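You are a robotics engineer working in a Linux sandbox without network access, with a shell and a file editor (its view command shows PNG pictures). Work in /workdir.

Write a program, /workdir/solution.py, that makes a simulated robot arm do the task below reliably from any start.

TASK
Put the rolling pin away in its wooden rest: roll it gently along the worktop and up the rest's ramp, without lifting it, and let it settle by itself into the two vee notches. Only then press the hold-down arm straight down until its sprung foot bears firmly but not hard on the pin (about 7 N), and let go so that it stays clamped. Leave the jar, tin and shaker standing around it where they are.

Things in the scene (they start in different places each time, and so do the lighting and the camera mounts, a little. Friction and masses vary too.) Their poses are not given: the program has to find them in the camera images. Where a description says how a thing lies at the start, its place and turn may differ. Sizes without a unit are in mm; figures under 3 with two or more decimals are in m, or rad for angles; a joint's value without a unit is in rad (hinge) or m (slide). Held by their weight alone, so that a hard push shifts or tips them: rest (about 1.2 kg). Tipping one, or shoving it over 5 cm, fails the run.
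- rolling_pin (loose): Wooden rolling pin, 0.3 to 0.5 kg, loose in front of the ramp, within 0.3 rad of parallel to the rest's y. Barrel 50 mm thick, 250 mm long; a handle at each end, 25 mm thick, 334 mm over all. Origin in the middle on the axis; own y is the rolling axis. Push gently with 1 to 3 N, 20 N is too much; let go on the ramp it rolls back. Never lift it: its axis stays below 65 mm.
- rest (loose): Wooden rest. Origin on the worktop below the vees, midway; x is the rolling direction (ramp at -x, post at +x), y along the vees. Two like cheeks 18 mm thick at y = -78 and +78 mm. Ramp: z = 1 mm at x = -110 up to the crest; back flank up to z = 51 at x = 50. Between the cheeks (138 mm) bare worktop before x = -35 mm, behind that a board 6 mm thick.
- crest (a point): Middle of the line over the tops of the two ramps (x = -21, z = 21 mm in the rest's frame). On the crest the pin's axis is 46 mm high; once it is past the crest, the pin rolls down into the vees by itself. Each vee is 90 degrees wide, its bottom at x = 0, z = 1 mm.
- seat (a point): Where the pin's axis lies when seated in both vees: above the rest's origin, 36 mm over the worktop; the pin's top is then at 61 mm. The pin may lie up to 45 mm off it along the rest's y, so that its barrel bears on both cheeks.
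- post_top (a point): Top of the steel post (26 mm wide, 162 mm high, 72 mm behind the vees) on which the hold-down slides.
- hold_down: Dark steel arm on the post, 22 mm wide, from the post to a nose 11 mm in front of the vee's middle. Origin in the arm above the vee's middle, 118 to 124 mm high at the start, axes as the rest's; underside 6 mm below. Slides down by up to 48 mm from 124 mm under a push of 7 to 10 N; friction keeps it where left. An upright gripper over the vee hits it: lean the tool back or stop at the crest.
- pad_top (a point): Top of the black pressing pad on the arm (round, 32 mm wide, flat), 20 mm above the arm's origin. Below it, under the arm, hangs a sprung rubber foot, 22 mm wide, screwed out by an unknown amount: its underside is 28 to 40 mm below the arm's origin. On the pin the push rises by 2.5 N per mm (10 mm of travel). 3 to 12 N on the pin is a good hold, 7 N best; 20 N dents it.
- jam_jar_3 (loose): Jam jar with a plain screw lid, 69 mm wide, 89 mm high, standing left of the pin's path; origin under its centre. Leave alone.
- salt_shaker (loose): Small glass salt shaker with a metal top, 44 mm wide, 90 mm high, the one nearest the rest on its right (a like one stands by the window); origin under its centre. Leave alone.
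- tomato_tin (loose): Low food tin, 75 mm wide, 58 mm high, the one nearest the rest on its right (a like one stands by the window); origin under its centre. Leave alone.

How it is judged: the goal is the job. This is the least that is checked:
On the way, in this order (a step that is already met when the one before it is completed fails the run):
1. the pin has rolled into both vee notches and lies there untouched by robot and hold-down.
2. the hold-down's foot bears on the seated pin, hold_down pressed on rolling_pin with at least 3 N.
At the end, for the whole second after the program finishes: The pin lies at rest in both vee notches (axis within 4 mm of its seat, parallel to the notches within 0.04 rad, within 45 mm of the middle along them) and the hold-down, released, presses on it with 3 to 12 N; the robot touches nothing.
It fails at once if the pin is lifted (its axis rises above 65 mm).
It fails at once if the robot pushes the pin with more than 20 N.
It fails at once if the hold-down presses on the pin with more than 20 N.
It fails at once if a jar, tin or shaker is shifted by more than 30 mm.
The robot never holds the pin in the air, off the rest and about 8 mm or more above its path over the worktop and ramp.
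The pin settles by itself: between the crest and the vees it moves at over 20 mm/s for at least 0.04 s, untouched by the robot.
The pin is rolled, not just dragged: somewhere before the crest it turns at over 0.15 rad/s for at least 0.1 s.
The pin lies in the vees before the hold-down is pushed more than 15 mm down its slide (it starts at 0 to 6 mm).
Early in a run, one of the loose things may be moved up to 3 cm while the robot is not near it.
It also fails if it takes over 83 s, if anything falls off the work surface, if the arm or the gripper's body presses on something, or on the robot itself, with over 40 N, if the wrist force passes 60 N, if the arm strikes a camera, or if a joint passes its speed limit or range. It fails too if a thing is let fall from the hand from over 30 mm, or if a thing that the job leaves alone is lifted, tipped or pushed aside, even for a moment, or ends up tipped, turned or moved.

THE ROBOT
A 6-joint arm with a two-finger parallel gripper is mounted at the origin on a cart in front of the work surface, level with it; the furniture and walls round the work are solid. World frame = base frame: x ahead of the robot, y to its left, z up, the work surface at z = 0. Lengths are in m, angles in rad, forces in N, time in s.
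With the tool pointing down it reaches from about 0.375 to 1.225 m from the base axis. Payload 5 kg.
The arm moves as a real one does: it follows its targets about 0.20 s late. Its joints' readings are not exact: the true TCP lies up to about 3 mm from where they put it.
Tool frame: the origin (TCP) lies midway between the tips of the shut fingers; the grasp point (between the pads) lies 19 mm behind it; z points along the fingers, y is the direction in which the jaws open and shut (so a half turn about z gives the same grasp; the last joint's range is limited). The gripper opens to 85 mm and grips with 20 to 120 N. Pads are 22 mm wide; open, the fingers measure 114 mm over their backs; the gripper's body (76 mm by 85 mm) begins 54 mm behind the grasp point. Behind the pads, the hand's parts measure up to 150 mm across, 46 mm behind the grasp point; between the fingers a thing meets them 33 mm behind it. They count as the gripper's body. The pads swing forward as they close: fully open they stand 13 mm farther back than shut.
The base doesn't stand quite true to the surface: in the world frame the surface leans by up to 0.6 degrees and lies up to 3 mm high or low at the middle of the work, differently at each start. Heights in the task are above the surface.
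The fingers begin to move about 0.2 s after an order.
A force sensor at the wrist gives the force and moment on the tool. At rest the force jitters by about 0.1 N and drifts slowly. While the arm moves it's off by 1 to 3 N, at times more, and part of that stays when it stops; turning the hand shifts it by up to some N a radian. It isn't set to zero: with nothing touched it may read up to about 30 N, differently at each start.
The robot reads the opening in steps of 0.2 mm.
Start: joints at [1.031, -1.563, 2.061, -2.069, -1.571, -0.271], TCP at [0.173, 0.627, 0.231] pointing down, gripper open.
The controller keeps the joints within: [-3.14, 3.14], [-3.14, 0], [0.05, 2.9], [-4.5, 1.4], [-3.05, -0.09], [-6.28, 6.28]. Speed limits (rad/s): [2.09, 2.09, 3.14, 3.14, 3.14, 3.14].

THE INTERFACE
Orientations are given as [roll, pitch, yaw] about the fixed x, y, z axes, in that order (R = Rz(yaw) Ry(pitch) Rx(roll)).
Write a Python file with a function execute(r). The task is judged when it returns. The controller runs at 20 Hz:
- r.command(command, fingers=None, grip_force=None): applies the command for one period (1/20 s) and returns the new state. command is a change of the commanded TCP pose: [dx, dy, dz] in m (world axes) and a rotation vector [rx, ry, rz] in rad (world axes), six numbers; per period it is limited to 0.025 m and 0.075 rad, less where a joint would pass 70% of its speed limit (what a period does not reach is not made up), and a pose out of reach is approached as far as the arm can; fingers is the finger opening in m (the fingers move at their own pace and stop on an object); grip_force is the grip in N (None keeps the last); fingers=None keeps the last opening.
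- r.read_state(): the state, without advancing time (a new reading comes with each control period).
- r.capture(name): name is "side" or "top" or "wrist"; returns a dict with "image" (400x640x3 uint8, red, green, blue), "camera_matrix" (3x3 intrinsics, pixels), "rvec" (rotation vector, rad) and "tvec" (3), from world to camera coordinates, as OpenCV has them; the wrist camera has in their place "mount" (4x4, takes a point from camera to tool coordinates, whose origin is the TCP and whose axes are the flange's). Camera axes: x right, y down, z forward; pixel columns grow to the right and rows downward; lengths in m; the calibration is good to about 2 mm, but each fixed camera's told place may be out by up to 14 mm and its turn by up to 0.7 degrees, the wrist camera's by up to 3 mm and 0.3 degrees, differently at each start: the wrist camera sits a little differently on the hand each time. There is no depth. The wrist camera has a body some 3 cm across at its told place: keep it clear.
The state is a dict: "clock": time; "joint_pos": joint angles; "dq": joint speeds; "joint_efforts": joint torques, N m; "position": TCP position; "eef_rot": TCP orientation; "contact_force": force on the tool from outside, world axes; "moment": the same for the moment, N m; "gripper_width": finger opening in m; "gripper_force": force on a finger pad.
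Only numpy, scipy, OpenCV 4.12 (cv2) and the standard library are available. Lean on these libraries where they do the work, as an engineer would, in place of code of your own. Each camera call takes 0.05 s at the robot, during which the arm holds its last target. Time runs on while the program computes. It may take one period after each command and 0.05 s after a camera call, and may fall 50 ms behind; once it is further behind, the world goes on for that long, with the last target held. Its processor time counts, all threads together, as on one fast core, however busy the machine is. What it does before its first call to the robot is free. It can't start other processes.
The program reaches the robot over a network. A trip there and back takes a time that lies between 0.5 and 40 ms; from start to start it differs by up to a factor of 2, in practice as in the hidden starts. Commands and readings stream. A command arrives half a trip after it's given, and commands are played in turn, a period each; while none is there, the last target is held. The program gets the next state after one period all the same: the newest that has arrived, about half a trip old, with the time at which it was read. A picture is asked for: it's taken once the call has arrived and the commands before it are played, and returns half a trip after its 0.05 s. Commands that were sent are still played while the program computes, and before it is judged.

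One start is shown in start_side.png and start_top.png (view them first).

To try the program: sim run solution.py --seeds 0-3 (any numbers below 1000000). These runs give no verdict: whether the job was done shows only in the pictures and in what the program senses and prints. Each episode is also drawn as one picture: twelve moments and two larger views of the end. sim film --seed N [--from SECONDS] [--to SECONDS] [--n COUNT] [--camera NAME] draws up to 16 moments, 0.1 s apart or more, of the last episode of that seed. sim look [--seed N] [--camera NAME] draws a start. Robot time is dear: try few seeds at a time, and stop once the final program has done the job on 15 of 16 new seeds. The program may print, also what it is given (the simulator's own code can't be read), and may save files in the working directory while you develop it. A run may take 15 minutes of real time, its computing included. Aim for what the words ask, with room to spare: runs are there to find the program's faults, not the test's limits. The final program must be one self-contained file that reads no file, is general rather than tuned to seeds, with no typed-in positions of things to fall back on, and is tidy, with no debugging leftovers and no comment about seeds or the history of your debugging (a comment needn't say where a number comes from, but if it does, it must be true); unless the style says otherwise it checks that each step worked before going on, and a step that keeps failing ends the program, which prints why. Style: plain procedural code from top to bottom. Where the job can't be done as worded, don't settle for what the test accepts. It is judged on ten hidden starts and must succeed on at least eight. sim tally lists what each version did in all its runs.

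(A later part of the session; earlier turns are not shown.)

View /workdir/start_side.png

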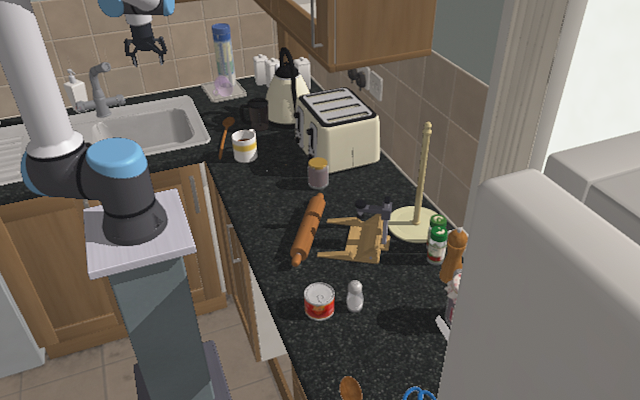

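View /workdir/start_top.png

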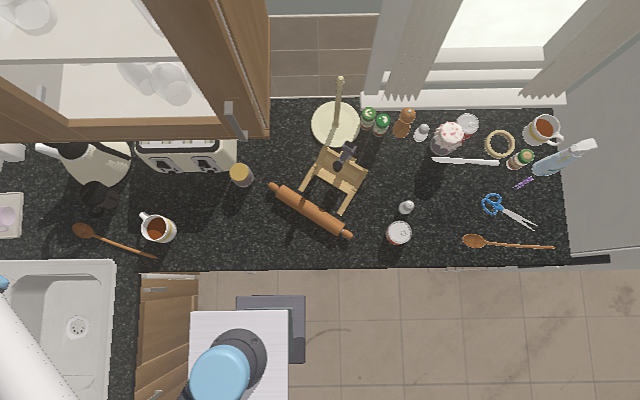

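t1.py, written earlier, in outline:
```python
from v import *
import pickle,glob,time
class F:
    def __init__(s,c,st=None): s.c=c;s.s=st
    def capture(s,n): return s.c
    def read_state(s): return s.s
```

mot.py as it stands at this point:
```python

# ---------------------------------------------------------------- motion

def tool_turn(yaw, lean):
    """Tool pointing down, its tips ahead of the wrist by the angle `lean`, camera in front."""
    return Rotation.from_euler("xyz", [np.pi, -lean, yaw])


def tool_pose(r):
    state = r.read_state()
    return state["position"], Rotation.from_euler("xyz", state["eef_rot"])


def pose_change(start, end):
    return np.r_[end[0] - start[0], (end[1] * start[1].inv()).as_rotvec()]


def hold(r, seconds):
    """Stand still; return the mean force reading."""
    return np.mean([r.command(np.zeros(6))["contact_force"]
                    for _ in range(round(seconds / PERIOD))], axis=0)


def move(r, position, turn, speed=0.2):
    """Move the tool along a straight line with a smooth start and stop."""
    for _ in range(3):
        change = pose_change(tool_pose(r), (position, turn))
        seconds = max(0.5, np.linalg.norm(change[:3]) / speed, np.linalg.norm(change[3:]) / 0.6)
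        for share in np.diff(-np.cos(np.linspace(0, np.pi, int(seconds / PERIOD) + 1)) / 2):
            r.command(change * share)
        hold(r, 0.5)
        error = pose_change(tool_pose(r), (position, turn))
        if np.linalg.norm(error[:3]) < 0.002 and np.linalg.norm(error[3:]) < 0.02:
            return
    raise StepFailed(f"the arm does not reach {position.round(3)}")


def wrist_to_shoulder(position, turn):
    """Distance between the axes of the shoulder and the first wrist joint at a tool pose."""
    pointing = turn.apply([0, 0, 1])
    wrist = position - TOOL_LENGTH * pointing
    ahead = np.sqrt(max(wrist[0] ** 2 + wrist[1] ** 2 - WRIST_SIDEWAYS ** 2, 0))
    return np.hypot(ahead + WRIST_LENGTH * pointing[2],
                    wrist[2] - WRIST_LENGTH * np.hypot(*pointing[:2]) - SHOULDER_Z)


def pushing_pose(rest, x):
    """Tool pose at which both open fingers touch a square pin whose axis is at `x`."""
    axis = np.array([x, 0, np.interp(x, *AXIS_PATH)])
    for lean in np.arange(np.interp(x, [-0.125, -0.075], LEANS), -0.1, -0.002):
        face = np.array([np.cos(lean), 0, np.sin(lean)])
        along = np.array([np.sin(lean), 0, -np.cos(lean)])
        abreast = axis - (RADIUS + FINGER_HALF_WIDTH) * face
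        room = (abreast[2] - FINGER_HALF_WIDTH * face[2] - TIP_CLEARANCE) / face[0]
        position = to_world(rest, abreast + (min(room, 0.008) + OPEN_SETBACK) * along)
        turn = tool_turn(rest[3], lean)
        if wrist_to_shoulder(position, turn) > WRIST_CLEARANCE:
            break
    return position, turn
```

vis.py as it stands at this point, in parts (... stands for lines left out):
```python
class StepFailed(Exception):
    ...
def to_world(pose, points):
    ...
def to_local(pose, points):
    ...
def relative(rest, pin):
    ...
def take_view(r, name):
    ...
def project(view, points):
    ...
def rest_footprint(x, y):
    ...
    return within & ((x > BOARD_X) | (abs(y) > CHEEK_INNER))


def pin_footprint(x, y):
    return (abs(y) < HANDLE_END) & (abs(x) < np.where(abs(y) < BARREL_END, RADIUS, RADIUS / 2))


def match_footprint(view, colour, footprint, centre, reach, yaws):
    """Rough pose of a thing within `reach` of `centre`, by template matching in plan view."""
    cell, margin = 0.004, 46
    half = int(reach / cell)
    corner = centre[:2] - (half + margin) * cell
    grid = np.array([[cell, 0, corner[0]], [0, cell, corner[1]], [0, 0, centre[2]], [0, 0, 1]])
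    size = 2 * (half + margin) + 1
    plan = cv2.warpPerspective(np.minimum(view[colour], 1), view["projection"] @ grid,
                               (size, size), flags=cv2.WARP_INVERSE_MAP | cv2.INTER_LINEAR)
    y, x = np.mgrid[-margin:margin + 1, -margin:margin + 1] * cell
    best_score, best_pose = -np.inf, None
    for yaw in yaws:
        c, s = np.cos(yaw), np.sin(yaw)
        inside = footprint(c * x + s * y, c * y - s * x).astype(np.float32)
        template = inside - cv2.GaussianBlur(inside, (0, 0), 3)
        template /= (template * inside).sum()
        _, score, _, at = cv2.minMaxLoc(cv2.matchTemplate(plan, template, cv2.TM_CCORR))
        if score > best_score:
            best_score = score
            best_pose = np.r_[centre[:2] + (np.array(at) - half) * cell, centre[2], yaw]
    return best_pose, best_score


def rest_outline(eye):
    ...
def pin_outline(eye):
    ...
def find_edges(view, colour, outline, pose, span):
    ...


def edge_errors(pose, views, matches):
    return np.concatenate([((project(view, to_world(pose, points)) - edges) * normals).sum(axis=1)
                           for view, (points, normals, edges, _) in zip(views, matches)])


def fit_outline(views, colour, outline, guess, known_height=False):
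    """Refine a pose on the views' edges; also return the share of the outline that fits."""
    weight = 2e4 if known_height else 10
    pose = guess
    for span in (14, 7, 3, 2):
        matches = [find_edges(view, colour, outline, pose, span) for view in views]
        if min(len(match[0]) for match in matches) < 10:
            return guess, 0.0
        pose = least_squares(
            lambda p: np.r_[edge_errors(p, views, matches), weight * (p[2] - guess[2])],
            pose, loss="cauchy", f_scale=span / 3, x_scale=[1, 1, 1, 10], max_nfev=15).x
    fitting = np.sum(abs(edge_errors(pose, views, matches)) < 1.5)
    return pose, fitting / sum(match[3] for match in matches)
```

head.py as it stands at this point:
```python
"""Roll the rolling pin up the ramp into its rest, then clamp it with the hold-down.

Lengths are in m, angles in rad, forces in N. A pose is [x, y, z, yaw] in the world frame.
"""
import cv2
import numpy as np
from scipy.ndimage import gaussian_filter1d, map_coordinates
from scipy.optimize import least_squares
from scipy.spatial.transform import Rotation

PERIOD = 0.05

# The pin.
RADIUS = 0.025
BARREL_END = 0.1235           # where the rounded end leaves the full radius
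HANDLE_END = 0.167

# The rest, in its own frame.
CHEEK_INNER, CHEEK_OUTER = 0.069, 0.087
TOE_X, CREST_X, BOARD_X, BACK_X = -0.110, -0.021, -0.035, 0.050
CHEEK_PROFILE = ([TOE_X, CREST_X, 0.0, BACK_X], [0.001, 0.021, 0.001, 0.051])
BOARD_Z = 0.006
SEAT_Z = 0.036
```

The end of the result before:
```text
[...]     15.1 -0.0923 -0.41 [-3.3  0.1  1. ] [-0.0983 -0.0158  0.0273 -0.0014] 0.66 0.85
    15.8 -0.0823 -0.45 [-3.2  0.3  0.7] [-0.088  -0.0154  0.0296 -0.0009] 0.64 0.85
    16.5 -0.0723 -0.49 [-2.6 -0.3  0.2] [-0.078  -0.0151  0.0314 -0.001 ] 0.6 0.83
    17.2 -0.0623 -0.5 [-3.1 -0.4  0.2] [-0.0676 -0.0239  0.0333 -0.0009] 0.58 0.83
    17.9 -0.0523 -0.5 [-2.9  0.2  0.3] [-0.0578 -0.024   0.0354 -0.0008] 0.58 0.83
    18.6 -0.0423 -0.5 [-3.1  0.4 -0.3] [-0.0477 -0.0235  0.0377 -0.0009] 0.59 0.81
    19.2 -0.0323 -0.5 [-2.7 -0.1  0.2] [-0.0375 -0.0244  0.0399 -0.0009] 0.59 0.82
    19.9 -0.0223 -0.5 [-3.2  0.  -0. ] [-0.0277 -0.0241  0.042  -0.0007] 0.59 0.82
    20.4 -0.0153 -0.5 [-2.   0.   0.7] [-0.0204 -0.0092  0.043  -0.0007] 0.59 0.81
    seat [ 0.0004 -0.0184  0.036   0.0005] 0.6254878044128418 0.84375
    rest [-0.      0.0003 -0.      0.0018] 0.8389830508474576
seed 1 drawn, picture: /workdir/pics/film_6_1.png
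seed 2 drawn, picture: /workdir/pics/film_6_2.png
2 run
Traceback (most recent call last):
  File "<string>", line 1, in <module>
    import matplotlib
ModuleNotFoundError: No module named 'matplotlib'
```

```bash
cd /workdir; python3 -c "
import pickle,glob,cv2,numpy as np
np.set_printoptions(precision=2,suppress=True,linewidth=150,threshold=9999)
A=[]
for f in sorted(glob.glob('d/p2*')):
  IM,L=pickle.load(open(f,'rb'));L[:,1:3]*=1000;print(L[25::4]);A.append(np.hstack([IM[i][...,::-1] for i in (9,10,11)]));A.append(np.hstack([IM[i][...,::-1] for i in (-3,-2,-1)]))
cv2.imwrite('m.png',np.vstack(A))"
```

View /workdir/m.png

View /workdir/pics/film_6_1.png

```text
[[ 27.62 146.8  147.68  -0.1   -0.16   0.06]
 [ 27.82 146.   146.88  -0.32  -0.05   0.32]
 [ 28.02 145.2  146.09  -0.1    0.08  -0.01]
 [ 28.23 144.4  145.31   0.05  -0.05   0.12]
 [ 28.43 143.6  144.45  -0.19  -0.41   0.02]
 [ 28.62 142.8  143.7   -0.13  -0.3   -0.11]
 [ 28.82 142.   142.9   -0.07  -0.1   -0.01]
 [ 29.02 141.2  142.07   0.04   0.03   0.05]
 [ 29.23 140.4  141.27  -0.36   0.15  -0.1 ]
 [ 29.43 139.6  140.47  -0.22  -0.05   0.12]
 [ 29.62 138.8  139.95  -5.16   3.11   9.23]
 [ 29.82 138.   139.22  -5.32   2.98   9.25]
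 [ 30.02 137.2  138.39  -5.41   2.93   9.35]
 [ 30.23 136.4  137.6   -5.41   2.99   9.3 ]
 [ 30.43 135.6  136.77  -5.24   2.99   9.22]
 [ 30.62 134.8  135.97  -5.5    3.05   9.39]
 [ 30.82 134.   135.17  -5.59   3.09   9.21]
 [ 31.02 133.2  134.36  -5.79   2.91   9.03]
 [ 31.23 132.4  133.55  -5.74   2.99   9.42]
 [ 31.43 131.6  132.76  -5.92   2.81   9.54]
 [ 31.62 130.8  131.95  -6.     2.78   9.18]
 [ 31.82 130.   131.16  -6.23   2.87   9.4 ]
 [ 32.02 129.2  130.33  -6.2    2.92   9.14]
 [ 32.23 128.4  129.53  -6.35   2.71   9.25]
 [ 32.42 127.6  128.74  -6.3    2.99   9.21]
 [ 32.62 126.8  127.96  -6.45   2.8    9.33]
 [ 32.83 126.   127.1   -6.37   2.73   9.42]
 [ 33.02 125.2  126.35  -6.54   2.83   9.45]
 [ 33.23 124.4  125.52  -6.65   2.61   9.65]
 [ 33.42 123.6  124.72  -6.72   2.77   9.36]
 [ 33.62 122.8  123.92  -6.79   2.77   9.46]
 [ 33.83 122.   123.11  -6.61   2.76   9.34]
 [ 34.02 121.2  122.33  -6.77   2.39   9.16]
 [ 34.23 120.4  121.53  -7.01   2.55   9.32]
 [ 34.42 119.6  120.73  -6.86   2.49   9.21]
 [ 34.62 118.8  119.9   -6.99   2.5    9.7 ]
 [ 34.83 118.   119.09  -7.01   2.44   9.19]
 [ 35.02 117.2  118.31  -7.17   2.24   9.47]
 [ 35.23 116.4  117.48  -7.38   2.46   9.52]
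 [ 35.42 115.6  116.68  -7.09   2.59   9.54]
 [ 35.62 114.8  115.89  -7.34   2.36   9.44]
 [ 35.83 114.   115.07  -7.39   2.64   9.48]
 [ 36.02 113.2  114.26  -7.59   2.44   9.36]
 [ 36.23 112.4  113.44  -7.59   2.43   9.27]
 [ 36.42 111.6  112.69  -7.39   2.3    9.44]
 [ 36.62 110.8  111.89  -8.53   2.89  10.9 ]
 [ 36.83 110.   111.14  -9.51   3.36  12.53]
 [ 37.02 109.6  110.39  -9.67   3.67  14.5 ]
 [ 37.23 109.6  110.1   -9.07   3.81  15.12]
 [ 37.42 109.6  110.04  -9.06   4.    15.06]
 [ 37.62 109.6  110.03  -8.94   3.76  15.16]
 [ 37.83 109.6  110.01  -9.07   3.84  15.24]
 [ 38.02 109.6  110.04  -9.09   3.78  15.12]
 [ 38.23 109.6  110.02  -8.95   3.93  15.05]
 [ 38.42 109.6  110.    -8.97   3.81  15.06]
 [ 38.62 110.   110.02  -8.02   3.17  12.88]
 [ 38.83 110.4  110.13  -3.08   0.32   3.98]
 [ 39.02 110.8  110.35  -0.15  -0.11   0.16]
 [ 39.23 111.2  110.73  -0.05  -0.07   0.36]
 [ 39.42 111.6  111.13  -0.22  -0.11   0.02]
 [ 39.62 112.   111.54  -0.1   -0.15   0.24]
 [ 39.83 112.4  111.92  -0.24  -0.09   0.19]
 [ 40.02 112.8  112.34  -0.25  -0.27   0.08]
 [ 40.23 113.2  112.71  -0.22   0.01  -0.06]
 [ 40.42 113.6  113.15  -0.17  -0.09   0.11]]
[[ 28.07 146.8  147.72  -0.06   0.03   0.07]
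 [ 28.27 146.   146.92  -0.08   0.22   0.03]
 [ 28.47 145.2  146.09   0.    -0.02  -0.18]
 [ 28.67 144.4  145.34   0.17   0.06  -0.03]
 [ 28.87 143.6  144.54   0.29   0.15   0.06]
 [ 29.07 142.8  143.7    0.13  -0.02  -0.05]
 [ 29.27 142.   142.93  -0.03  -0.11   0.11]
 [ 29.47 141.2  142.13   0.06  -0.07   0.11]
 [ 29.67 140.4  141.32  -0.17   0.05   0.03]
 [ 29.87 139.6  140.52  -0.3   -0.05  -0.08]
 [ 30.07 138.8  139.9   -4.45   3.98   9.1 ]
 [ 30.27 138.   139.21  -4.73   4.03   9.24]
 [ 30.47 137.2  138.46  -4.62   3.96   9.22]
 [ 30.67 136.4  137.66  -4.7    4.14   9.33]
 [ 30.87 135.6  136.83  -4.58   4.13   9.19]
 [ 31.07 134.8  136.02  -4.44   4.2    8.96]
 [ 31.27 134.   135.24  -4.22   4.21   9.05]
 [ 31.47 133.2  134.45  -4.28   4.38   9.11]
 [ 31.67 132.4  133.6   -4.23   4.28   9.23]
 [ 31.87 131.6  132.82  -4.34   4.53   9.1 ]
 [ 32.07 130.8  132.03  -4.36   4.52   9.08]
 [ 32.27 130.   131.24  -4.23   4.51   9.12]
 [ 32.47 129.2  130.41  -4.47   4.58   9.1 ]
 [ 32.67 128.4  129.62  -4.45   4.55   9.17]
 [ 32.87 127.6  128.83  -4.45   4.64   9.11]
 [ 33.07 126.8  128.02  -4.36   4.64   9.26]
 [ 33.27 126.   127.22  -4.29   4.63   9.27]
 [ 33.47 125.2  126.42  -4.13   4.77   9.25]
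 [ 33.67 124.4  125.59  -4.32   4.97   9.29]
 [ 33.87 123.6  124.79  -4.24   4.9    9.2 ]
 [ 34.07 122.8  124.01  -3.99   4.93   9.46]
 [ 34.27 122.   123.19  -3.81   4.9    9.07]
 [ 34.47 121.2  122.39  -3.88   5.04   9.08]
 [ 34.67 120.4  121.61  -3.99   5.15   9.08]
 [ 34.87 119.6  120.81  -4.03   5.     9.21]
 [ 35.07 118.8  119.96  -4.1    5.12   9.  ]
 [ 35.27 118.   119.18  -3.87   5.1    9.28]
 [ 35.47 117.2  118.38  -4.04   5.28   9.02]
 [ 35.67 116.4  117.6   -3.74   5.26   9.14]
 [ 35.87 115.6  116.82  -4.38   6.19  10.92]
 [ 36.07 114.8  116.09  -5.82   6.87  12.76]
 [ 36.27 114.4  115.28  -6.59   7.61  14.43]
 [ 36.47 114.4  114.9   -6.93   7.94  15.19]
 [ 36.67 114.4  114.86  -6.86   7.84  15.3 ]
 [ 36.87 114.4  114.83  -6.89   7.96  15.18]
 [ 37.07 114.4  114.84  -6.93   8.09  15.26]
 [ 37.27 114.4  114.85  -6.9    7.87  15.24]
 [ 37.47 114.4  114.87  -7.06   8.03  15.15]
 [ 37.67 114.4  114.87  -6.98   8.03  15.43]
 [ 37.87 114.8  114.9   -5.93   7.16  13.14]
 [ 38.07 115.2  114.93  -2.01   3.4    4.88]
 [ 38.27 115.6  115.19  -0.24   0.04  -0.12]
 [ 38.47 116.   115.56  -0.09   0.08  -0.22]
 [ 38.67 116.4  115.91  -0.05   0.27  -0.14]
 [ 38.87 116.8  116.36  -0.18   0.14  -0.12]
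 [ 39.07 117.2  116.76  -0.03   0.3   -0.09]
 [ 39.27 117.6  117.15  -0.17   0.2   -0.28]
 [ 39.47 118.   117.54  -0.13   0.08  -0.28]
 [ 39.67 118.4  117.97  -0.12  -0.11  -0.36]]
```

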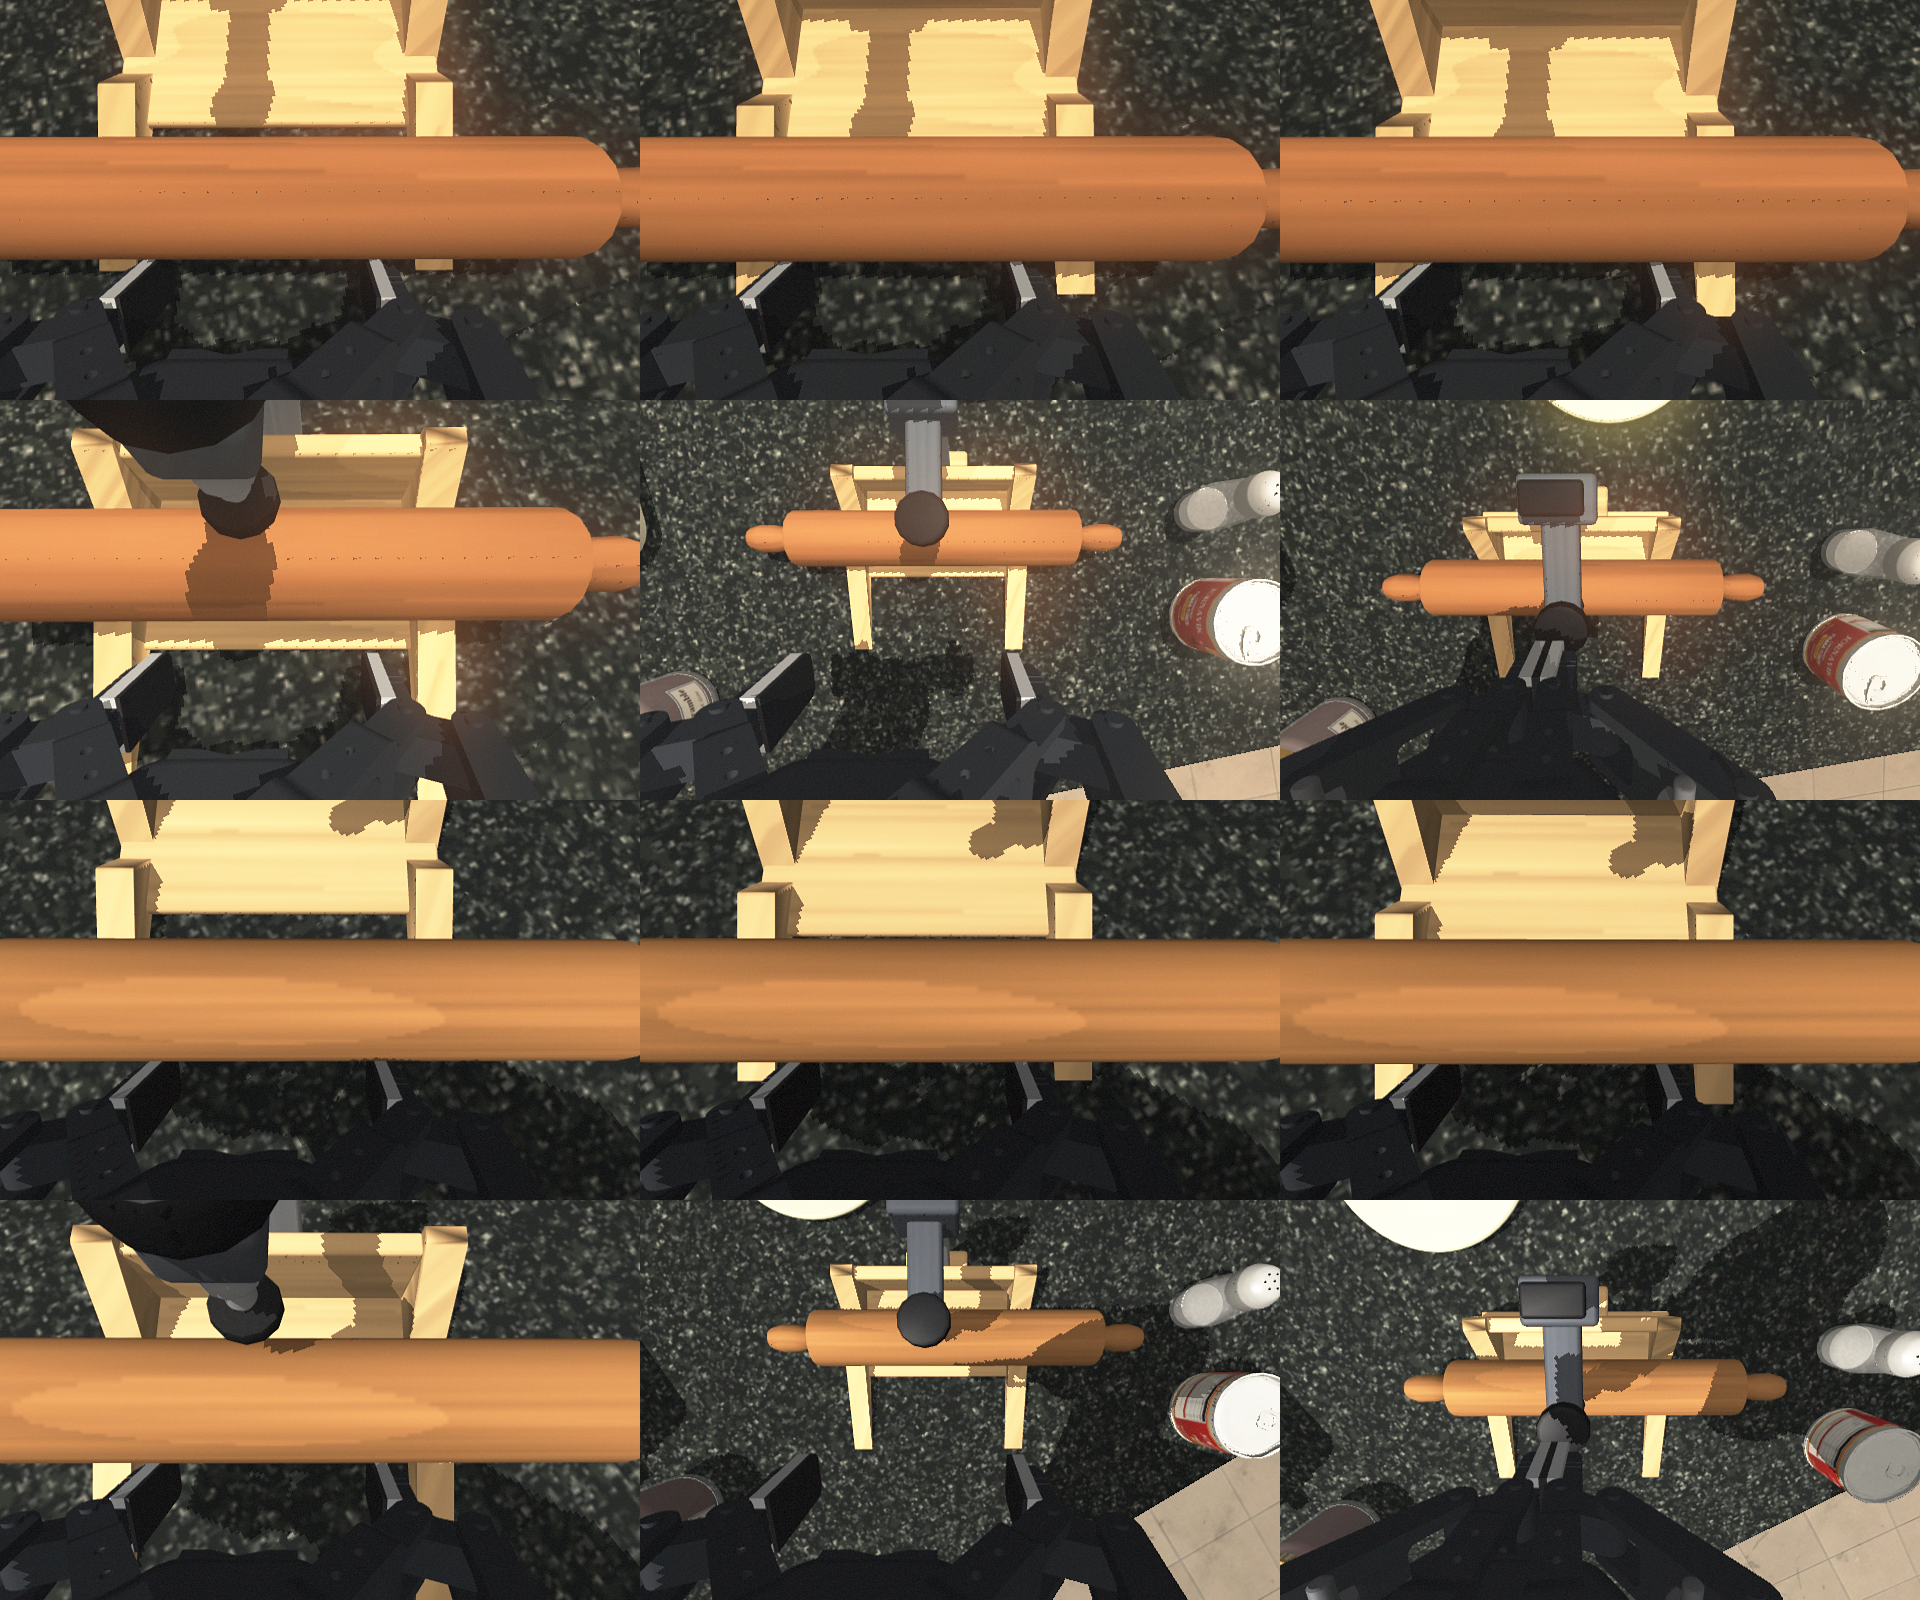

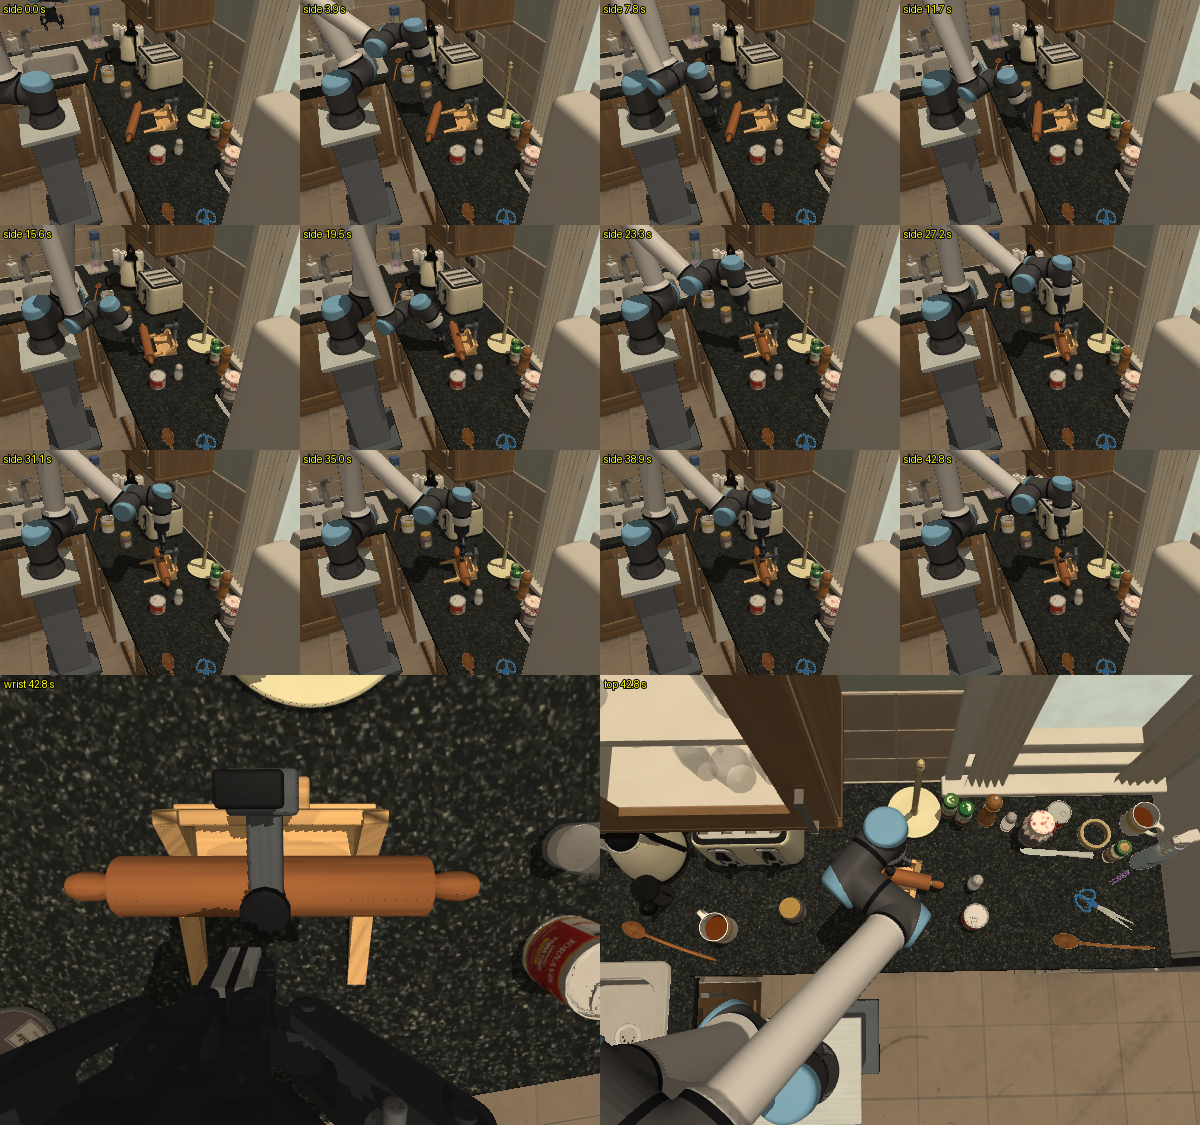

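```bash
cd /workdir; cat > head2.py <<'E'
AXIS_PATH = ([-0.117, -0.024], [RADIUS, 0.046])     # x and z of the pin's axis up the ramp

# The hold-down.
PAD_HIGHEST, PAD_LOWEST = 0.144, 0.096              # top of the pad at the ends of the slide
SPRING_RATE = 2500.0
CLAMP_FORCE = 7.0

# The robot.
SHOULDER_Z, WRIST_SIDEWAYS, WRIST_LENGTH, TOOL_LENGTH = 0.181, 0.174, 0.120, 0.289
WRIST_CLEARANCE = 0.19                              # kept between wrist and shoulder axes
OPEN, OPEN_SETBACK = 0.085, 0.013
FINGER_HALF_WIDTH, FINGER_SPREAD = 0.011, 0.050

# Rolling.
ROLL_SPEED = 0.015
ROLL_FORCE_LIMIT = 10.0
LEAN = ([-0.125, -0.075], [0.3, 0.5])               # lean of the tool against the pin's x
TIP_CLEARANCE = 0.007                               # of the fingertips over the worktop
STROKE_NARROW, STROKE_WIDE, STROKE_SPEED = 0.025, 0.065, 0.08
RELEASE_X = CREST_X + 0.005

E
cat > mot.py <<'E'

def survey(r, rough):
    """Measure the rest and the pin with the wrist camera, from two places above them."""
    views = []
    for place in ([-0.10, 0, 0.19], [-0.16, 0, 0.14]):
        move(r, to_world(rough, place), tool_turn(rough[3], 0.25))
        views.append(take_view(r, "wrist"))
    guess, _ = match_footprint(views[0], "rest", rest_footprint, np.r_[rough[:2], 0.01],
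                               0.07, rough[3] + np.linspace(-0.3, 0.3, 21))
    rest, share = fit_outline(views, "rest", rest_outline, np.r_[guess[:2], 0, guess[3]])
    if share < 0.65 or abs(rest[2]) > 0.012:
        raise StepFailed("the rest is not clearly seen")
    return rest, locate_pin(views[1], rest, -0.16, RADIUS, 0.09)


def locate_pin(view, rest, x, z, reach):
    """The pin's pose in the rest's frame, sought within `reach` of `x`, its axis at height `z`."""
    guess, _ = match_footprint(view, "pin", pin_footprint, to_world(rest, [x, 0, z]),
                               reach, rest[3] + np.linspace(-0.48, 0.48, 25))
    pin, share = fit_outline([view], "pin", pin_outline, guess, known_height=True)
    if share < 0.45:
        raise StepFailed("the pin is not seen where it should be")
    return relative(rest, pin)


def relocate_rest(view, rest):
    """Measure the rest again, close to where it was."""
    rest, share = fit_outline([view], "rest", rest_outline, rest, known_height=True)
    if share < 0.4:
        raise StepFailed("the rest is no longer where it was")
    return rest


# ---------------------------------------------------------------- motion

def tool_turn(yaw, lean):
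    """Tool pointing down, its tips ahead of the wrist by the angle `lean`, camera in front."""
    return Rotation.from_euler("xyz", [np.pi, -lean, yaw])


def tool_pose(r):
    state = r.read_state()
    return state["position"], Rotation.from_euler("xyz", state["eef_rot"])


def pose_change(start, end):
    return np.r_[end[0] - start[0], (end[1] * start[1].inv()).as_rotvec()]


def hold(r, seconds):
    """Stand still; return the mean force reading."""
    return np.mean([r.command(np.zeros(6))["contact_force"]
                    for _ in range(round(seconds / PERIOD))], axis=0)


def move(r, position, turn, speed=0.2, force_limit=20.0):
    """Move the tool along a straight line with a smooth start and stop."""
    tare = r.read_state()["contact_force"]
    for _ in range(3):
        change = pose_change(tool_pose(r), (position, turn))
        seconds = max(0.5, np.linalg.norm(change[:3]) / speed, np.linalg.norm(change[3:]) / 0.6)
        for share in np.diff(-np.cos(np.linspace(0, np.pi, int(seconds / PERIOD) + 1)) / 2):
            if np.linalg.norm(r.command(change * share)["contact_force"] - tare) > force_limit:
                raise StepFailed("the hand met something on its way")
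        hold(r, 0.5)
        error = pose_change(tool_pose(r), (position, turn))
        if np.linalg.norm(error[:3]) < 0.002 and np.linalg.norm(error[3:]) < 0.02:
            return
    raise StepFailed(f"the arm does not reach {position.round(3)}")


def rise(r, height, speed):
    """Move the tool straight up (down if `height` is negative) and let it settle."""
    count = int(abs(height) / speed / PERIOD) + 1
    for _ in range(count):
        r.command([0, 0, height / count, 0, 0, 0])
    hold(r, 0.45)


# ---------------------------------------------------------------- rolling

def wrist_to_shoulder(position, turn):
    """Rough distance between the axes of the shoulder and the first wrist joint."""
    pointing = turn.apply([0, 0, 1])
    wrist = position - TOOL_LENGTH * pointing
    ahead = np.sqrt(max(wrist[0] ** 2 + wrist[1] ** 2 - WRIST_SIDEWAYS ** 2, 0))
    return np.hypot(ahead + WRIST_LENGTH * pointing[2],
                    wrist[2] - WRIST_LENGTH * np.hypot(*pointing[:2]) - SHOULDER_Z)


def leaning_pose(rest, x, setback, lean):
    """Tool pose at which the fingers' front edges touch a square pin whose axis is at `x`."""
    face = np.array([np.cos(lean), 0, np.sin(lean)])
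    along = np.array([np.sin(lean), 0, -np.cos(lean)])
    abreast = np.array([x, 0, np.interp(x, *AXIS_PATH)]) - (RADIUS + FINGER_HALF_WIDTH) * face
    room = (abreast[2] - FINGER_HALF_WIDTH * face[2] - TIP_CLEARANCE) / face[0]
    return to_world(rest, abreast + (min(room, 0.011) + setback) * along), tool_turn(rest[3], lean)


def pushing_pose(rest, x, setback=OPEN_SETBACK):
    """The leaning pose for `x`, more upright where the wrist would come near the shoulder."""
    def spare(lean):
        return wrist_to_shoulder(*leaning_pose(rest, x, setback, lean)) - WRIST_CLEARANCE

    lean = np.interp(x, *LEAN)
    if spare(lean) < 0:
        if spare(-0.2) < 0:
            raise StepFailed("the pin lies too near the robot's base")
        lean = brentq(spare, -0.2, lean, xtol=1e-4)
    return leaning_pose(rest, x, setback, lean)


def finger_stroke(distance):
    """Finger opening after stroking over `distance`, and the least setback of the tips so far.

    On the ramp, still pads would grip the barrel and make it skid. Pads that slide along it,
    opening and shutting, spend their friction lengthwise, where it cancels, so the pin can turn.
    """
    to_go = OPEN - STROKE_NARROW - max(distance, 0) * STROKE_SPEED / ROLL_SPEED
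    span = STROKE_WIDE - STROKE_NARROW
    opening = STROKE_NARROW + (to_go if to_go > 0 else abs((to_go + span) % (2 * span) - span))
    return opening, OPEN_SETBACK * ((STROKE_NARROW + max(to_go, 0)) / OPEN) ** 2.5


def roll(r, rest, start, end, tare, stroke_from=np.inf):
    """Push the pin's axis from x = `start` to `end`, stroking from x = `stroke_from` on."""
    pose = tool_pose(r)
    for x in np.linspace(start, end, int(abs(end - start) / ROLL_SPEED / PERIOD) + 2)[1:]:
        opening, setback = finger_stroke(x - stroke_from)
        target = pushing_pose(rest, x, setback)
        state = r.command(pose_change(pose, target), fingers=opening)
        pose = target
        if np.linalg.norm(state["contact_force"] - tare) > ROLL_FORCE_LIMIT:
            raise StepFailed("the pin does not yield to a gentle push")
    hold(r, 0.5)
    return locate_pin(take_view(r, "wrist"), rest, end + 0.01, np.interp(end, *AXIS_PATH), 0.05)


def get_behind_pin(r, rest, pin):
    """Lower the open fingers just behind the pin; return the x at which the push starts."""
    if abs(pin[1]) > 0.05:
        raise StepFailed("the pin lies too far to one side to run up both cheeks")
    slant = np.tan(pin[3])
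    start = pin[0] + pin[1] * slant - FINGER_SPREAD * abs(slant) - 0.012
    position, turn = pushing_pose(rest, start)
    move(r, position + [0, 0, 0.08], turn, speed=0.08)
    view = take_view(r, "wrist")
    shift = np.r_[relative(rest, relocate_rest(view, rest))[:2],
                  locate_pin(view, rest, pin[0], RADIUS, 0.06)[0] - pin[0]]
    if abs(shift).max() > 0.004:
        raise StepFailed("the pin or the rest has been moved")
    move(r, position, turn, speed=0.04, force_limit=ROLL_FORCE_LIMIT)
    return start


def roll_into_vees(r, rest, start):
    """Roll the pin to the ramp, square it there, roll it over the crest and let it drop in."""
    tare = hold(r, 0.25)
    x = TOE_X - 0.003
    pin = roll(r, rest, start, x, tare)
    while abs(pin[3]) > 0.03:
        if x > BOARD_X - 0.01:
            raise StepFailed("the pin does not come square to the rest")
        pin = roll(r, rest, x, x + 0.008, tare)
        x += 0.008
    stroke_from = x
    for end in RELEASE_X + np.array([0, 0.003, 0.006]):
        pin = roll(r, rest, x, end, tare, stroke_from)
        x = end
        if pin[0] > -0.007 and abs(pin[3]) < 0.04:
            return
    raise StepFailed("the pin does not drop into the vees")


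def back_off(r, rest):
    """If the hand is low, lead the pin back down the ramp and lift the hand clear of it."""
    position, turn = tool_pose(r)
    x, _, z = to_local(rest, position)
    if z < 0.06:
        step = Rotation.from_euler("z", rest[3]).apply([-0.0012, 0, 0])
        for _ in np.arange(TOE_X - 0.055, x, 0.0012):
            r.command(np.r_[step, 0, 0, 0])
        rise(r, 0.14, 0.1)
    r.command(np.zeros(6), fingers=OPEN)


def check_seated(r, rest):
    """Check from above that the pin lies in both vees; return the rest's present pose."""
    view = take_view(r, "wrist")
    rest = relocate_rest(view, rest)
    pin = locate_pin(view, rest, 0, SEAT_Z, 0.06)
    if abs(pin[0]) > 0.004 or abs(pin[1]) > 0.045 or abs(pin[3]) > 0.04:
        raise StepFailed(f"the pin is not seated: its pose in the rest is {pin.round(3)}")
    return rest


# ---------------------------------------------------------------- clamping

def press_down(r, tare, lowest, force_limit):
    """Creep down to height `lowest` or until the push passes `force_limit`; return the pushes.

    The hand yields to side forces, so that it does not shove the rest.
    """
    pushes = []
    state = r.read_state()
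    for _ in range(round(12 / PERIOD)):
        force = state["contact_force"] - tare
        pushes.append(force[2])
        if state["position"][2] < lowest or force[2] > force_limit:
            break
        state = r.command(np.r_[3e-6 * force[:2], -0.004 * PERIOD, 0, 0, 0])
    return pushes


def clamp(r, rest):
    """Press the hold-down onto the pin and let go; return the force left on the pin."""
    move(r, to_world(rest, [0, 0, PAD_HIGHEST + 0.008]), tool_turn(rest[3], 0), speed=0.04)
    tare = hold(r, 0.5)
    if press_down(r, tare, rest[2] + PAD_HIGHEST - 0.016, 4.0)[-1] <= 4.0:
        raise StepFailed("the fingers do not meet the pressing pad")

    # The foot is still well above the pin, so the first stretch shows the slide's own friction.
    pushes = press_down(r, tare, tool_pose(r)[0][2] - 0.010, 15.0)
    if pushes[-1] > 15.0:
        raise StepFailed("the hold-down does not slide")
    friction = np.median(pushes[-25:])
    if press_down(r, tare, rest[2] + PAD_LOWEST, friction + 3)[-1] <= friction + 3:
        raise StepFailed("the foot does not meet the pin")

    hold(r, 0.45)
    load = hold(r, 0.25)[2] - tare[2] - friction
    for _ in range(3):
        if load > CLAMP_FORCE - 0.5:
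            break
        rise(r, -min((CLAMP_FORCE - load) / SPRING_RATE, 0.0012), 0.003)
        load = hold(r, 0.25)[2] - tare[2] - friction
    if abs(load - CLAMP_FORCE) > 3:
        raise StepFailed(f"the foot bears on the pin with {load:.1f} N")

    rise(r, 0.0012, 0.004)
    if hold(r, 0.25)[2] - tare[2] > 2:
        raise StepFailed("the hold-down springs back")
    return load


# ---------------------------------------------------------------- the job

def put_pin_away(r):
    # Find the rest roughly from above, anywhere in front of the robot, and swing round to it.
    rest, score = match_footprint(take_view(r, "top"), "rest", rest_footprint,
                                  np.array([0.7, 0, 0]), 0.6, np.arange(-1.5, 1.5, 0.06))
    if score < 0.25:
        raise StepFailed("the top camera does not show the rest")
    position, _ = tool_pose(r)
    halfway = (np.arctan2(position[1], position[0]) + np.arctan2(rest[1], rest[0])) / 2
    move(r, np.array([0.48 * np.cos(halfway), 0.48 * np.sin(halfway), position[2]]),
         tool_turn(halfway, 0))

    # Measure closely and roll the pin in; start afresh after a failure while there is time.
    for tries_left in (3, 2, 1, 0):
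        try:
            rest, pin = survey(r, rest)
            roll_into_vees(r, rest, get_behind_pin(r, rest, pin))
            break
        except StepFailed as failure:
            back_off(r, rest)
            if not tries_left or r.read_state()["clock"] > 40:
                raise
            print(f"Trying again: {failure}.")

    # Draw back from under the hold-down, rise and see that the pin has settled.
    position, turn = tool_pose(r)
    move(r, position - turn.apply([0, 0, 0.07]), turn, speed=0.08)
    move(r, to_world(rest, [-0.07, 0, PAD_HIGHEST + 0.025]), tool_turn(rest[3], 0.2), speed=0.12)
    rest = check_seated(r, rest)

    # Clamp it with the shut fingertips, lift the hand off and look once more.
    r.command(np.zeros(6), fingers=0.0, grip_force=60)
    move(r, to_world(rest, [0, 0, PAD_HIGHEST + 0.025]), tool_turn(rest[3], 0), speed=0.08)
    try:
        load = clamp(r, rest)
    finally:
        rise(r, 0.06, 0.08)
    move(r, to_world(rest, [-0.07, 0, PAD_HIGHEST + 0.025]), tool_turn(rest[3], 0.2), speed=0.1)
    check_seated(r, rest)
    print(f"The pin lies in the vees, clamped with about {load:.1f} N.")


def execute(r):
    try:
        put_pin_away(r)
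    except StepFailed as failure:
        print(f"Stopped: {failure}.")
E
sed -i 's/import least_squares/import brentq, least_squares/' head.py; sed -i 's/weight = 2e4 if known_height else 10/free = [0, 1, 3] if known_height else [0, 1, 2, 3]\n    freedoms = np.diag([0.001, 0.001, 0.001, 0.01])[free]/' vis.py
python3 - <<'E'
s=open('vis.py').read()
a=s.index('        pose = least_squares(');b=s.index('    fitting =')
s=s[:a]+'''        step = least_squares(lambda step: edge_errors(pose + step @ freedoms, views, matches),
                             np.zeros(len(free)), loss="cauchy", f_scale=span / 3, max_nfev=15).x
        pose = pose + step @ freedoms
'''+s[b:]
open('vis.py','w').write(s)
E
cat head.py head2.py vis.py mot.py > solution.py
cat > wrap.py <<'E'

import pickle,time
np.set_printoptions(precision=4,suppress=True,linewidth=150)
class W:
    def __init__(s,r): s.r=r;s.L=[];s.I=[];s.ph='';s.n=0
    def read_state(s): return s.r.read_state()
    def capture(s,n):
        c=s.r.capture(n);s.I.append((n,s.ph,s.r.read_state(),c));return c
    def command(s,c,**k):
        st=s.r.command(c,**k);s.L.append((s.ph,st));s.n+=1
        if EVERY and s.ph=='roll' and s.n%EVERY==0: s.capture('wrist')
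        return st
def spy(name,show=False,phase=False):
    f=globals()[name]
    def g(*a,**k):
        if phase: a[0].ph=name
        try: o=f(*a,**k)
        finally:
            if phase: a[0].ph=''
        OUT.append((name,o))
        if show: print(name,o)
        return o
    globals()[name]=g
OUT=[]
spy('roll',0,1);spy('clamp',0,1);spy('locate_pin',1);spy('survey');spy('fit_outline');spy('check_seated');spy('match_footprint')
_ex=execute
def execute(r):
    OUT.clear();w=W(r);_ex(w)
    pickle.dump((w.L,w.I,OUT),open(f"/workdir/d/r_{int(time.time()*1000)}.pk","wb"))
    print('shares',[round(float(o[1]),2) for n,o in OUT if n=='fit_outline'],'top',OUT[0][1])
    R=[o[0] for n,o in OUT if n=='survey'][-1];print('rest',R,[relative(R,o) for n,o in OUT if n=='check_seated'][-1:])
    class Fk:
        def capture(s,n): return w.I[0][3]
    g=OUT[0][1][0];print('pin at t=0',relative(g,match_footprint(take_view(Fk(),'top'),'pin',pin_footprint,to_world(g,[-.16,0,.015]),.1,g[3]+np.arange(-.5,.5,.02))[0]))
    for ph in('roll','clamp'):
        F=np.array([s['contact_force'] for p,s in w.L if p==ph])
        if len(F): F-=F[0];print(ph,'maxF',np.linalg.norm(F,axis=1).max().round(1),'side',np.linalg.norm(F[:,:2],axis=1).max().round(1),end='; ')
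    print('elbow',max(s['joint_pos'][2] for p,s in w.L).round(2))
E
cat > spin.py <<'E'
from solution import *
import pickle,glob,sys
from t1 import F
np.set_printoptions(precision=2,suppress=True,linewidth=170)
A=np.radians(np.arange(40,141,.5));Y=np.linspace(-.1,.07,60);S=[]
for f in sorted(glob.glob('d/r_*'))[-int(sys.argv[1]):]:
    L,I,O=pickle.load(open(f,'rb'));rest=[o[0] for n,o in O if n=='survey'][-1];prev=None;rows=[];T=[]
    f0=[s for p,s in L if p=='roll'][0]['contact_force']
    for n,ph,s,c in I:
        if ph!='roll':continue
        v=take_view(F(c,s),'wrist');x=to_local(rest,s['position'])[0]+.03
        try:p=locate_pin(v,rest,x+.01,np.interp(x,*AXIS_PATH),.05)
        except StepFailed: continue
        P=np.r_[to_world(rest,p[:3]),rest[3]+p[3]];a,y=np.meshgrid(A,Y-p[1],indexing='ij')
        u=project(v,to_world(P,np.c_[-RADIUS*np.cos(a.ravel()),y.ravel(),RADIUS*np.sin(a.ravel())]))
        t=np.log(map_coordinates(c['image'].sum(2).astype(float),u.T[::-1],order=1,mode='nearest')+1).reshape(a.shape)
        t=np.clip(gaussian_filter1d(t,1.5,axis=0)-gaussian_filter1d(t,8,axis=0),-.015,.015);T.append((t,p,s))
    M=np.median([t for t,_,_ in T],axis=0)*0
    for (t0,p0,_),(t,p,s) in zip(T,T[1:]):
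        ks=np.arange(-10,70);sc=[np.corrcoef(t0[15:125].ravel(),t[15+k:125+k].ravel())[0,1] for k in ks]
        rows.append([p[0]*1e3,(p[0]-p0[0])*1e3,np.radians(ks[np.argmax(sc)]*.5)*25,max(sc),p[3],s['gripper_width']*1e3,*Rotation.from_euler('z',-rest[3]).apply(s['contact_force']-f0)])
    R=np.array(rows)
    if len(sys.argv)>2:print(R)
    print(f,rest,[(nm,round(R[m,2].sum()/R[m,1].sum(),2)) for nm,m in(('flat',R[:,0]<-115),('ramp',(R[:,0]>=-115)&(R[:,0]<-20)))])
E
(cat solution.py wrap.py; echo EVERY=9) > dev.py; sim run dev.py --seeds 2-3; python3 spin.py 2 v
```

```text
seed 2: ran (41.73 s, 0.21 s of it while the program computed)
  peaks (forces smoothed over 0.04 s; joint_speed as a share of its limit): {'wrist_N': 3.77, 'joint_speed': 0.32}
  printed:
    locate_pin [-0.1694 -0.0179  0.025  -0.0284]
    locate_pin [-0.1698 -0.0178  0.025  -0.0301]
    locate_pin [-0.1161 -0.0151  0.0259  0.0034]
    Trying again: the pin is not seen where it should be.
    Trying again: the pin is not seen where it should be.
    Trying again: the pin is not seen where it should be.
    Stopped: the pin is not seen where it should be.
    shares [0.98, 0.95, 0.51, 0.91, 0.57, 0.36, 0.8, 0.09, 0.79, 0.09, 0.8, 0.08] top (array([ 0.564, -0.32 ,  0.   , -0.6  ]), 0.566161036491394)
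    rest [ 0.5514 -0.3232 -0.0003 -0.5674] []
    pin at t=0 [-0.1675 -0.0245  0.015   0.    ]
    roll maxF 3.9 side 3.8; elbow 2.84
seed 3: ran (41.72 s, 0.31 s of it while the program computed)
  peaks (forces smoothed over 0.04 s; joint_speed as a share of its limit): {'wrist_N': 2.47, 'joint_speed': 0.33}
  printed:
    locate_pin [-0.1608 -0.0147  0.025  -0.2677]
    locate_pin [-0.1609 -0.0119  0.025  -0.269 ]
    locate_pin [-0.1135 -0.0186  0.0259  0.0051]
    Trying again: the pin is not seen where it should be.
    Trying again: the pin is not seen where it should be.
    Trying again: the pin is not seen where it should be.
    Stopped: the pin is not seen where it should be.
    shares [0.98, 0.83, 0.43, 0.91, 0.57, 0.31, 0.77, 0.0, 0.77, 0.0, 0.78, 0.0] top (array([ 0.592, -0.276,  0.   , -0.36 ]), 0.5647248029708862)
    rest [ 0.5902 -0.2646  0.0012 -0.3679] []
    pin at t=0 [-0.1633 -0.014   0.015  -0.28  ]
    roll maxF 2.8 side 2.6; elbow 2.82
seed 2 drawn, picture: /workdir/pics/film_8_2.png
seed 3 drawn, picture: /workdir/pics/film_8_3.png
2 run
[[-163.74   -3.55   -1.09    0.68   -0.27   85.06   -0.16    0.38   -0.01]
 [-159.6     4.14    5.02    0.57   -0.28   85.06   -0.09    0.53   -0.31]
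 [-149.62    9.98    6.54    0.63   -0.27   85.06    0.1     0.1    -0.14]
 [-145.89    3.73    5.67    0.3    -0.27   85.06   -1.4    -0.08    0.32]
 [-139.9     5.99    0.65    0.32   -0.23   85.06   -1.04   -0.27    0.18]
 [-134.3     5.6    -0.44    0.24   -0.17   85.06   -0.78   -0.17    0.36]
 [-128.6     5.7     0.44    0.4    -0.12   85.06   -0.65   -0.08    0.53]
 [-123.54    5.06    0.22    0.51   -0.07   85.06   -0.68   -0.26    0.38]
 [-119.06    4.48    0.22    0.5    -0.02   85.06   -0.68   -0.4     0.15]
 [-114.07    4.98   -0.22    0.49    0.     85.06   -1.96    0.14    0.53]
 [-113.55    0.53   -0.22    0.46    0.     85.06   -2.53    0.41    0.56]
 [-113.37    0.17    0.22    0.5     0.     85.06   -0.57    0.12   -0.6 ]
 [-107.62    5.76    2.4     0.41   -0.     52.88   -1.11   -0.63    0.28]
 [-100.41    7.2     1.31    0.4     0.     32.4    -2.07    0.33    0.7 ]
 [ -94.85    5.56    4.8     0.5     0.     61.66   -2.02   -0.15    0.92]
 [ -86.83    8.02    0.65    0.67    0.     26.54   -1.53    0.71   -0.47]
 [ -80.51    6.33    4.58    0.42    0.     60.4    -1.31   -0.33   -0.38]
 [ -73.71    6.79    1.96    0.49    0.     34.28   -1.88    0.27    0.12]
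 [ -66.54    7.18    4.15    0.64    0.01   51.41   -1.71    0.31    0.38]
 [ -60.03    6.51    2.4     0.62    0.     42.01   -2.03    0.2    -0.03]
 [ -53.01    7.01    3.05    0.64    0.01   43.68   -0.99    0.35   -0.92]
 [ -46.62    6.4     3.93    0.81    0.01   51.2    -1.49   -0.03   -0.07]
 [ -39.97    6.65    3.49    0.77    0.01   34.69   -1.93    0.6     0.44]
 [ -33.16    6.81    5.24    0.67    0.01   58.73   -1.94    0.16    0.13]
 [ -26.4     6.76    3.27    0.71    0.01   27.17   -1.11    0.62   -0.25]
 [ -17.15    9.24    8.51    0.67    0.01   62.07   -0.31    0.27   -0.04]]
d/r_1799217808499.pk [ 0.59 -0.26  0.   -0.37] [('flat', np.float64(0.42)), ('ramp', np.float64(0.44))]
[[-169.62    0.15    0.22    0.6    -0.03   85.06   -0.17    0.15   -0.04]
 [-169.14    0.48   -0.44    0.48   -0.03   85.06   -0.62    0.41    0.24]
 [-164.42    4.73    5.02    0.54   -0.03   85.06   -0.41    0.04   -0.22]
 [-157.66    6.76   -0.22    0.46   -0.03   85.06   -0.4     0.2    -0.09]
 [-150.74    6.92   -0.22    0.52   -0.03   85.06   -0.2     0.22   -0.01]
 [-143.9     6.85   -0.65    0.43   -0.03   85.06   -0.39   -0.09    0.03]
 [-137.25    6.65    0.44    0.35   -0.03   85.06   -0.45    0.09    0.13]
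 [-130.59    6.66    6.54    0.42   -0.03   85.06   -0.54    0.07   -0.23]
 [-123.86    6.73    6.33    0.49   -0.03   85.06   -0.6    -0.06   -0.16]
 [-117.69    6.17    4.36    0.55   -0.01   85.06   -1.85   -0.49    0.1 ]
 [-116.13    1.56   -0.22    0.78    0.     85.06   -3.75    0.12    0.61]
 [-116.09    0.04    0.      0.96    0.     85.06   -3.67   -0.02    0.7 ]
 [-112.05    4.04    1.31    0.67    0.     65.42   -1.68   -0.56   -0.37]
 [-105.41    6.64    1.31    0.64   -0.01   29.47   -2.2     0.24   -0.05]
 [ -98.58    6.84    3.49    0.87    0.     56.22   -2.14    0.14    0.04]
 [ -91.61    6.97    1.53    0.93    0.     37.2    -2.96   -0.38    0.12]
 [ -85.51    6.1     4.58    0.87   -0.01   48.49   -2.11    0.18   -0.96]
 [ -78.01    7.5     1.75    0.7     0.01   46.4    -3.16   -0.28    0.24]
 [ -71.39    6.62    2.84    0.85    0.     39.5    -3.22   -0.02    0.76]
 [ -64.58    6.81    3.93    0.85    0.01   54.76   -2.88    0.12    0.44]
 [ -57.42    7.16    1.09    0.9     0.01   31.77   -2.3    -0.02   -0.67]
 [ -51.01    6.41    5.89    0.88    0.01   62.28   -2.99   -0.      0.24]
 [ -44.23    6.78    1.96    0.88    0.01   27.17   -2.8    -0.2     0.46]
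 [ -37.69    6.54    5.24    0.84    0.01   58.52   -2.01    0.21    0.01]
 [ -30.84    6.85    2.4     0.77    0.01   35.53   -3.12    0.3     0.03]
 [ -24.08    6.76    5.67    0.74    0.     50.79   -1.26    0.03   -0.18]]
d/r_1799217817225.pk [ 0.55 -0.32 -0.   -0.57] [('flat', np.float64(0.39)), ('ramp', np.float64(0.47))]
```

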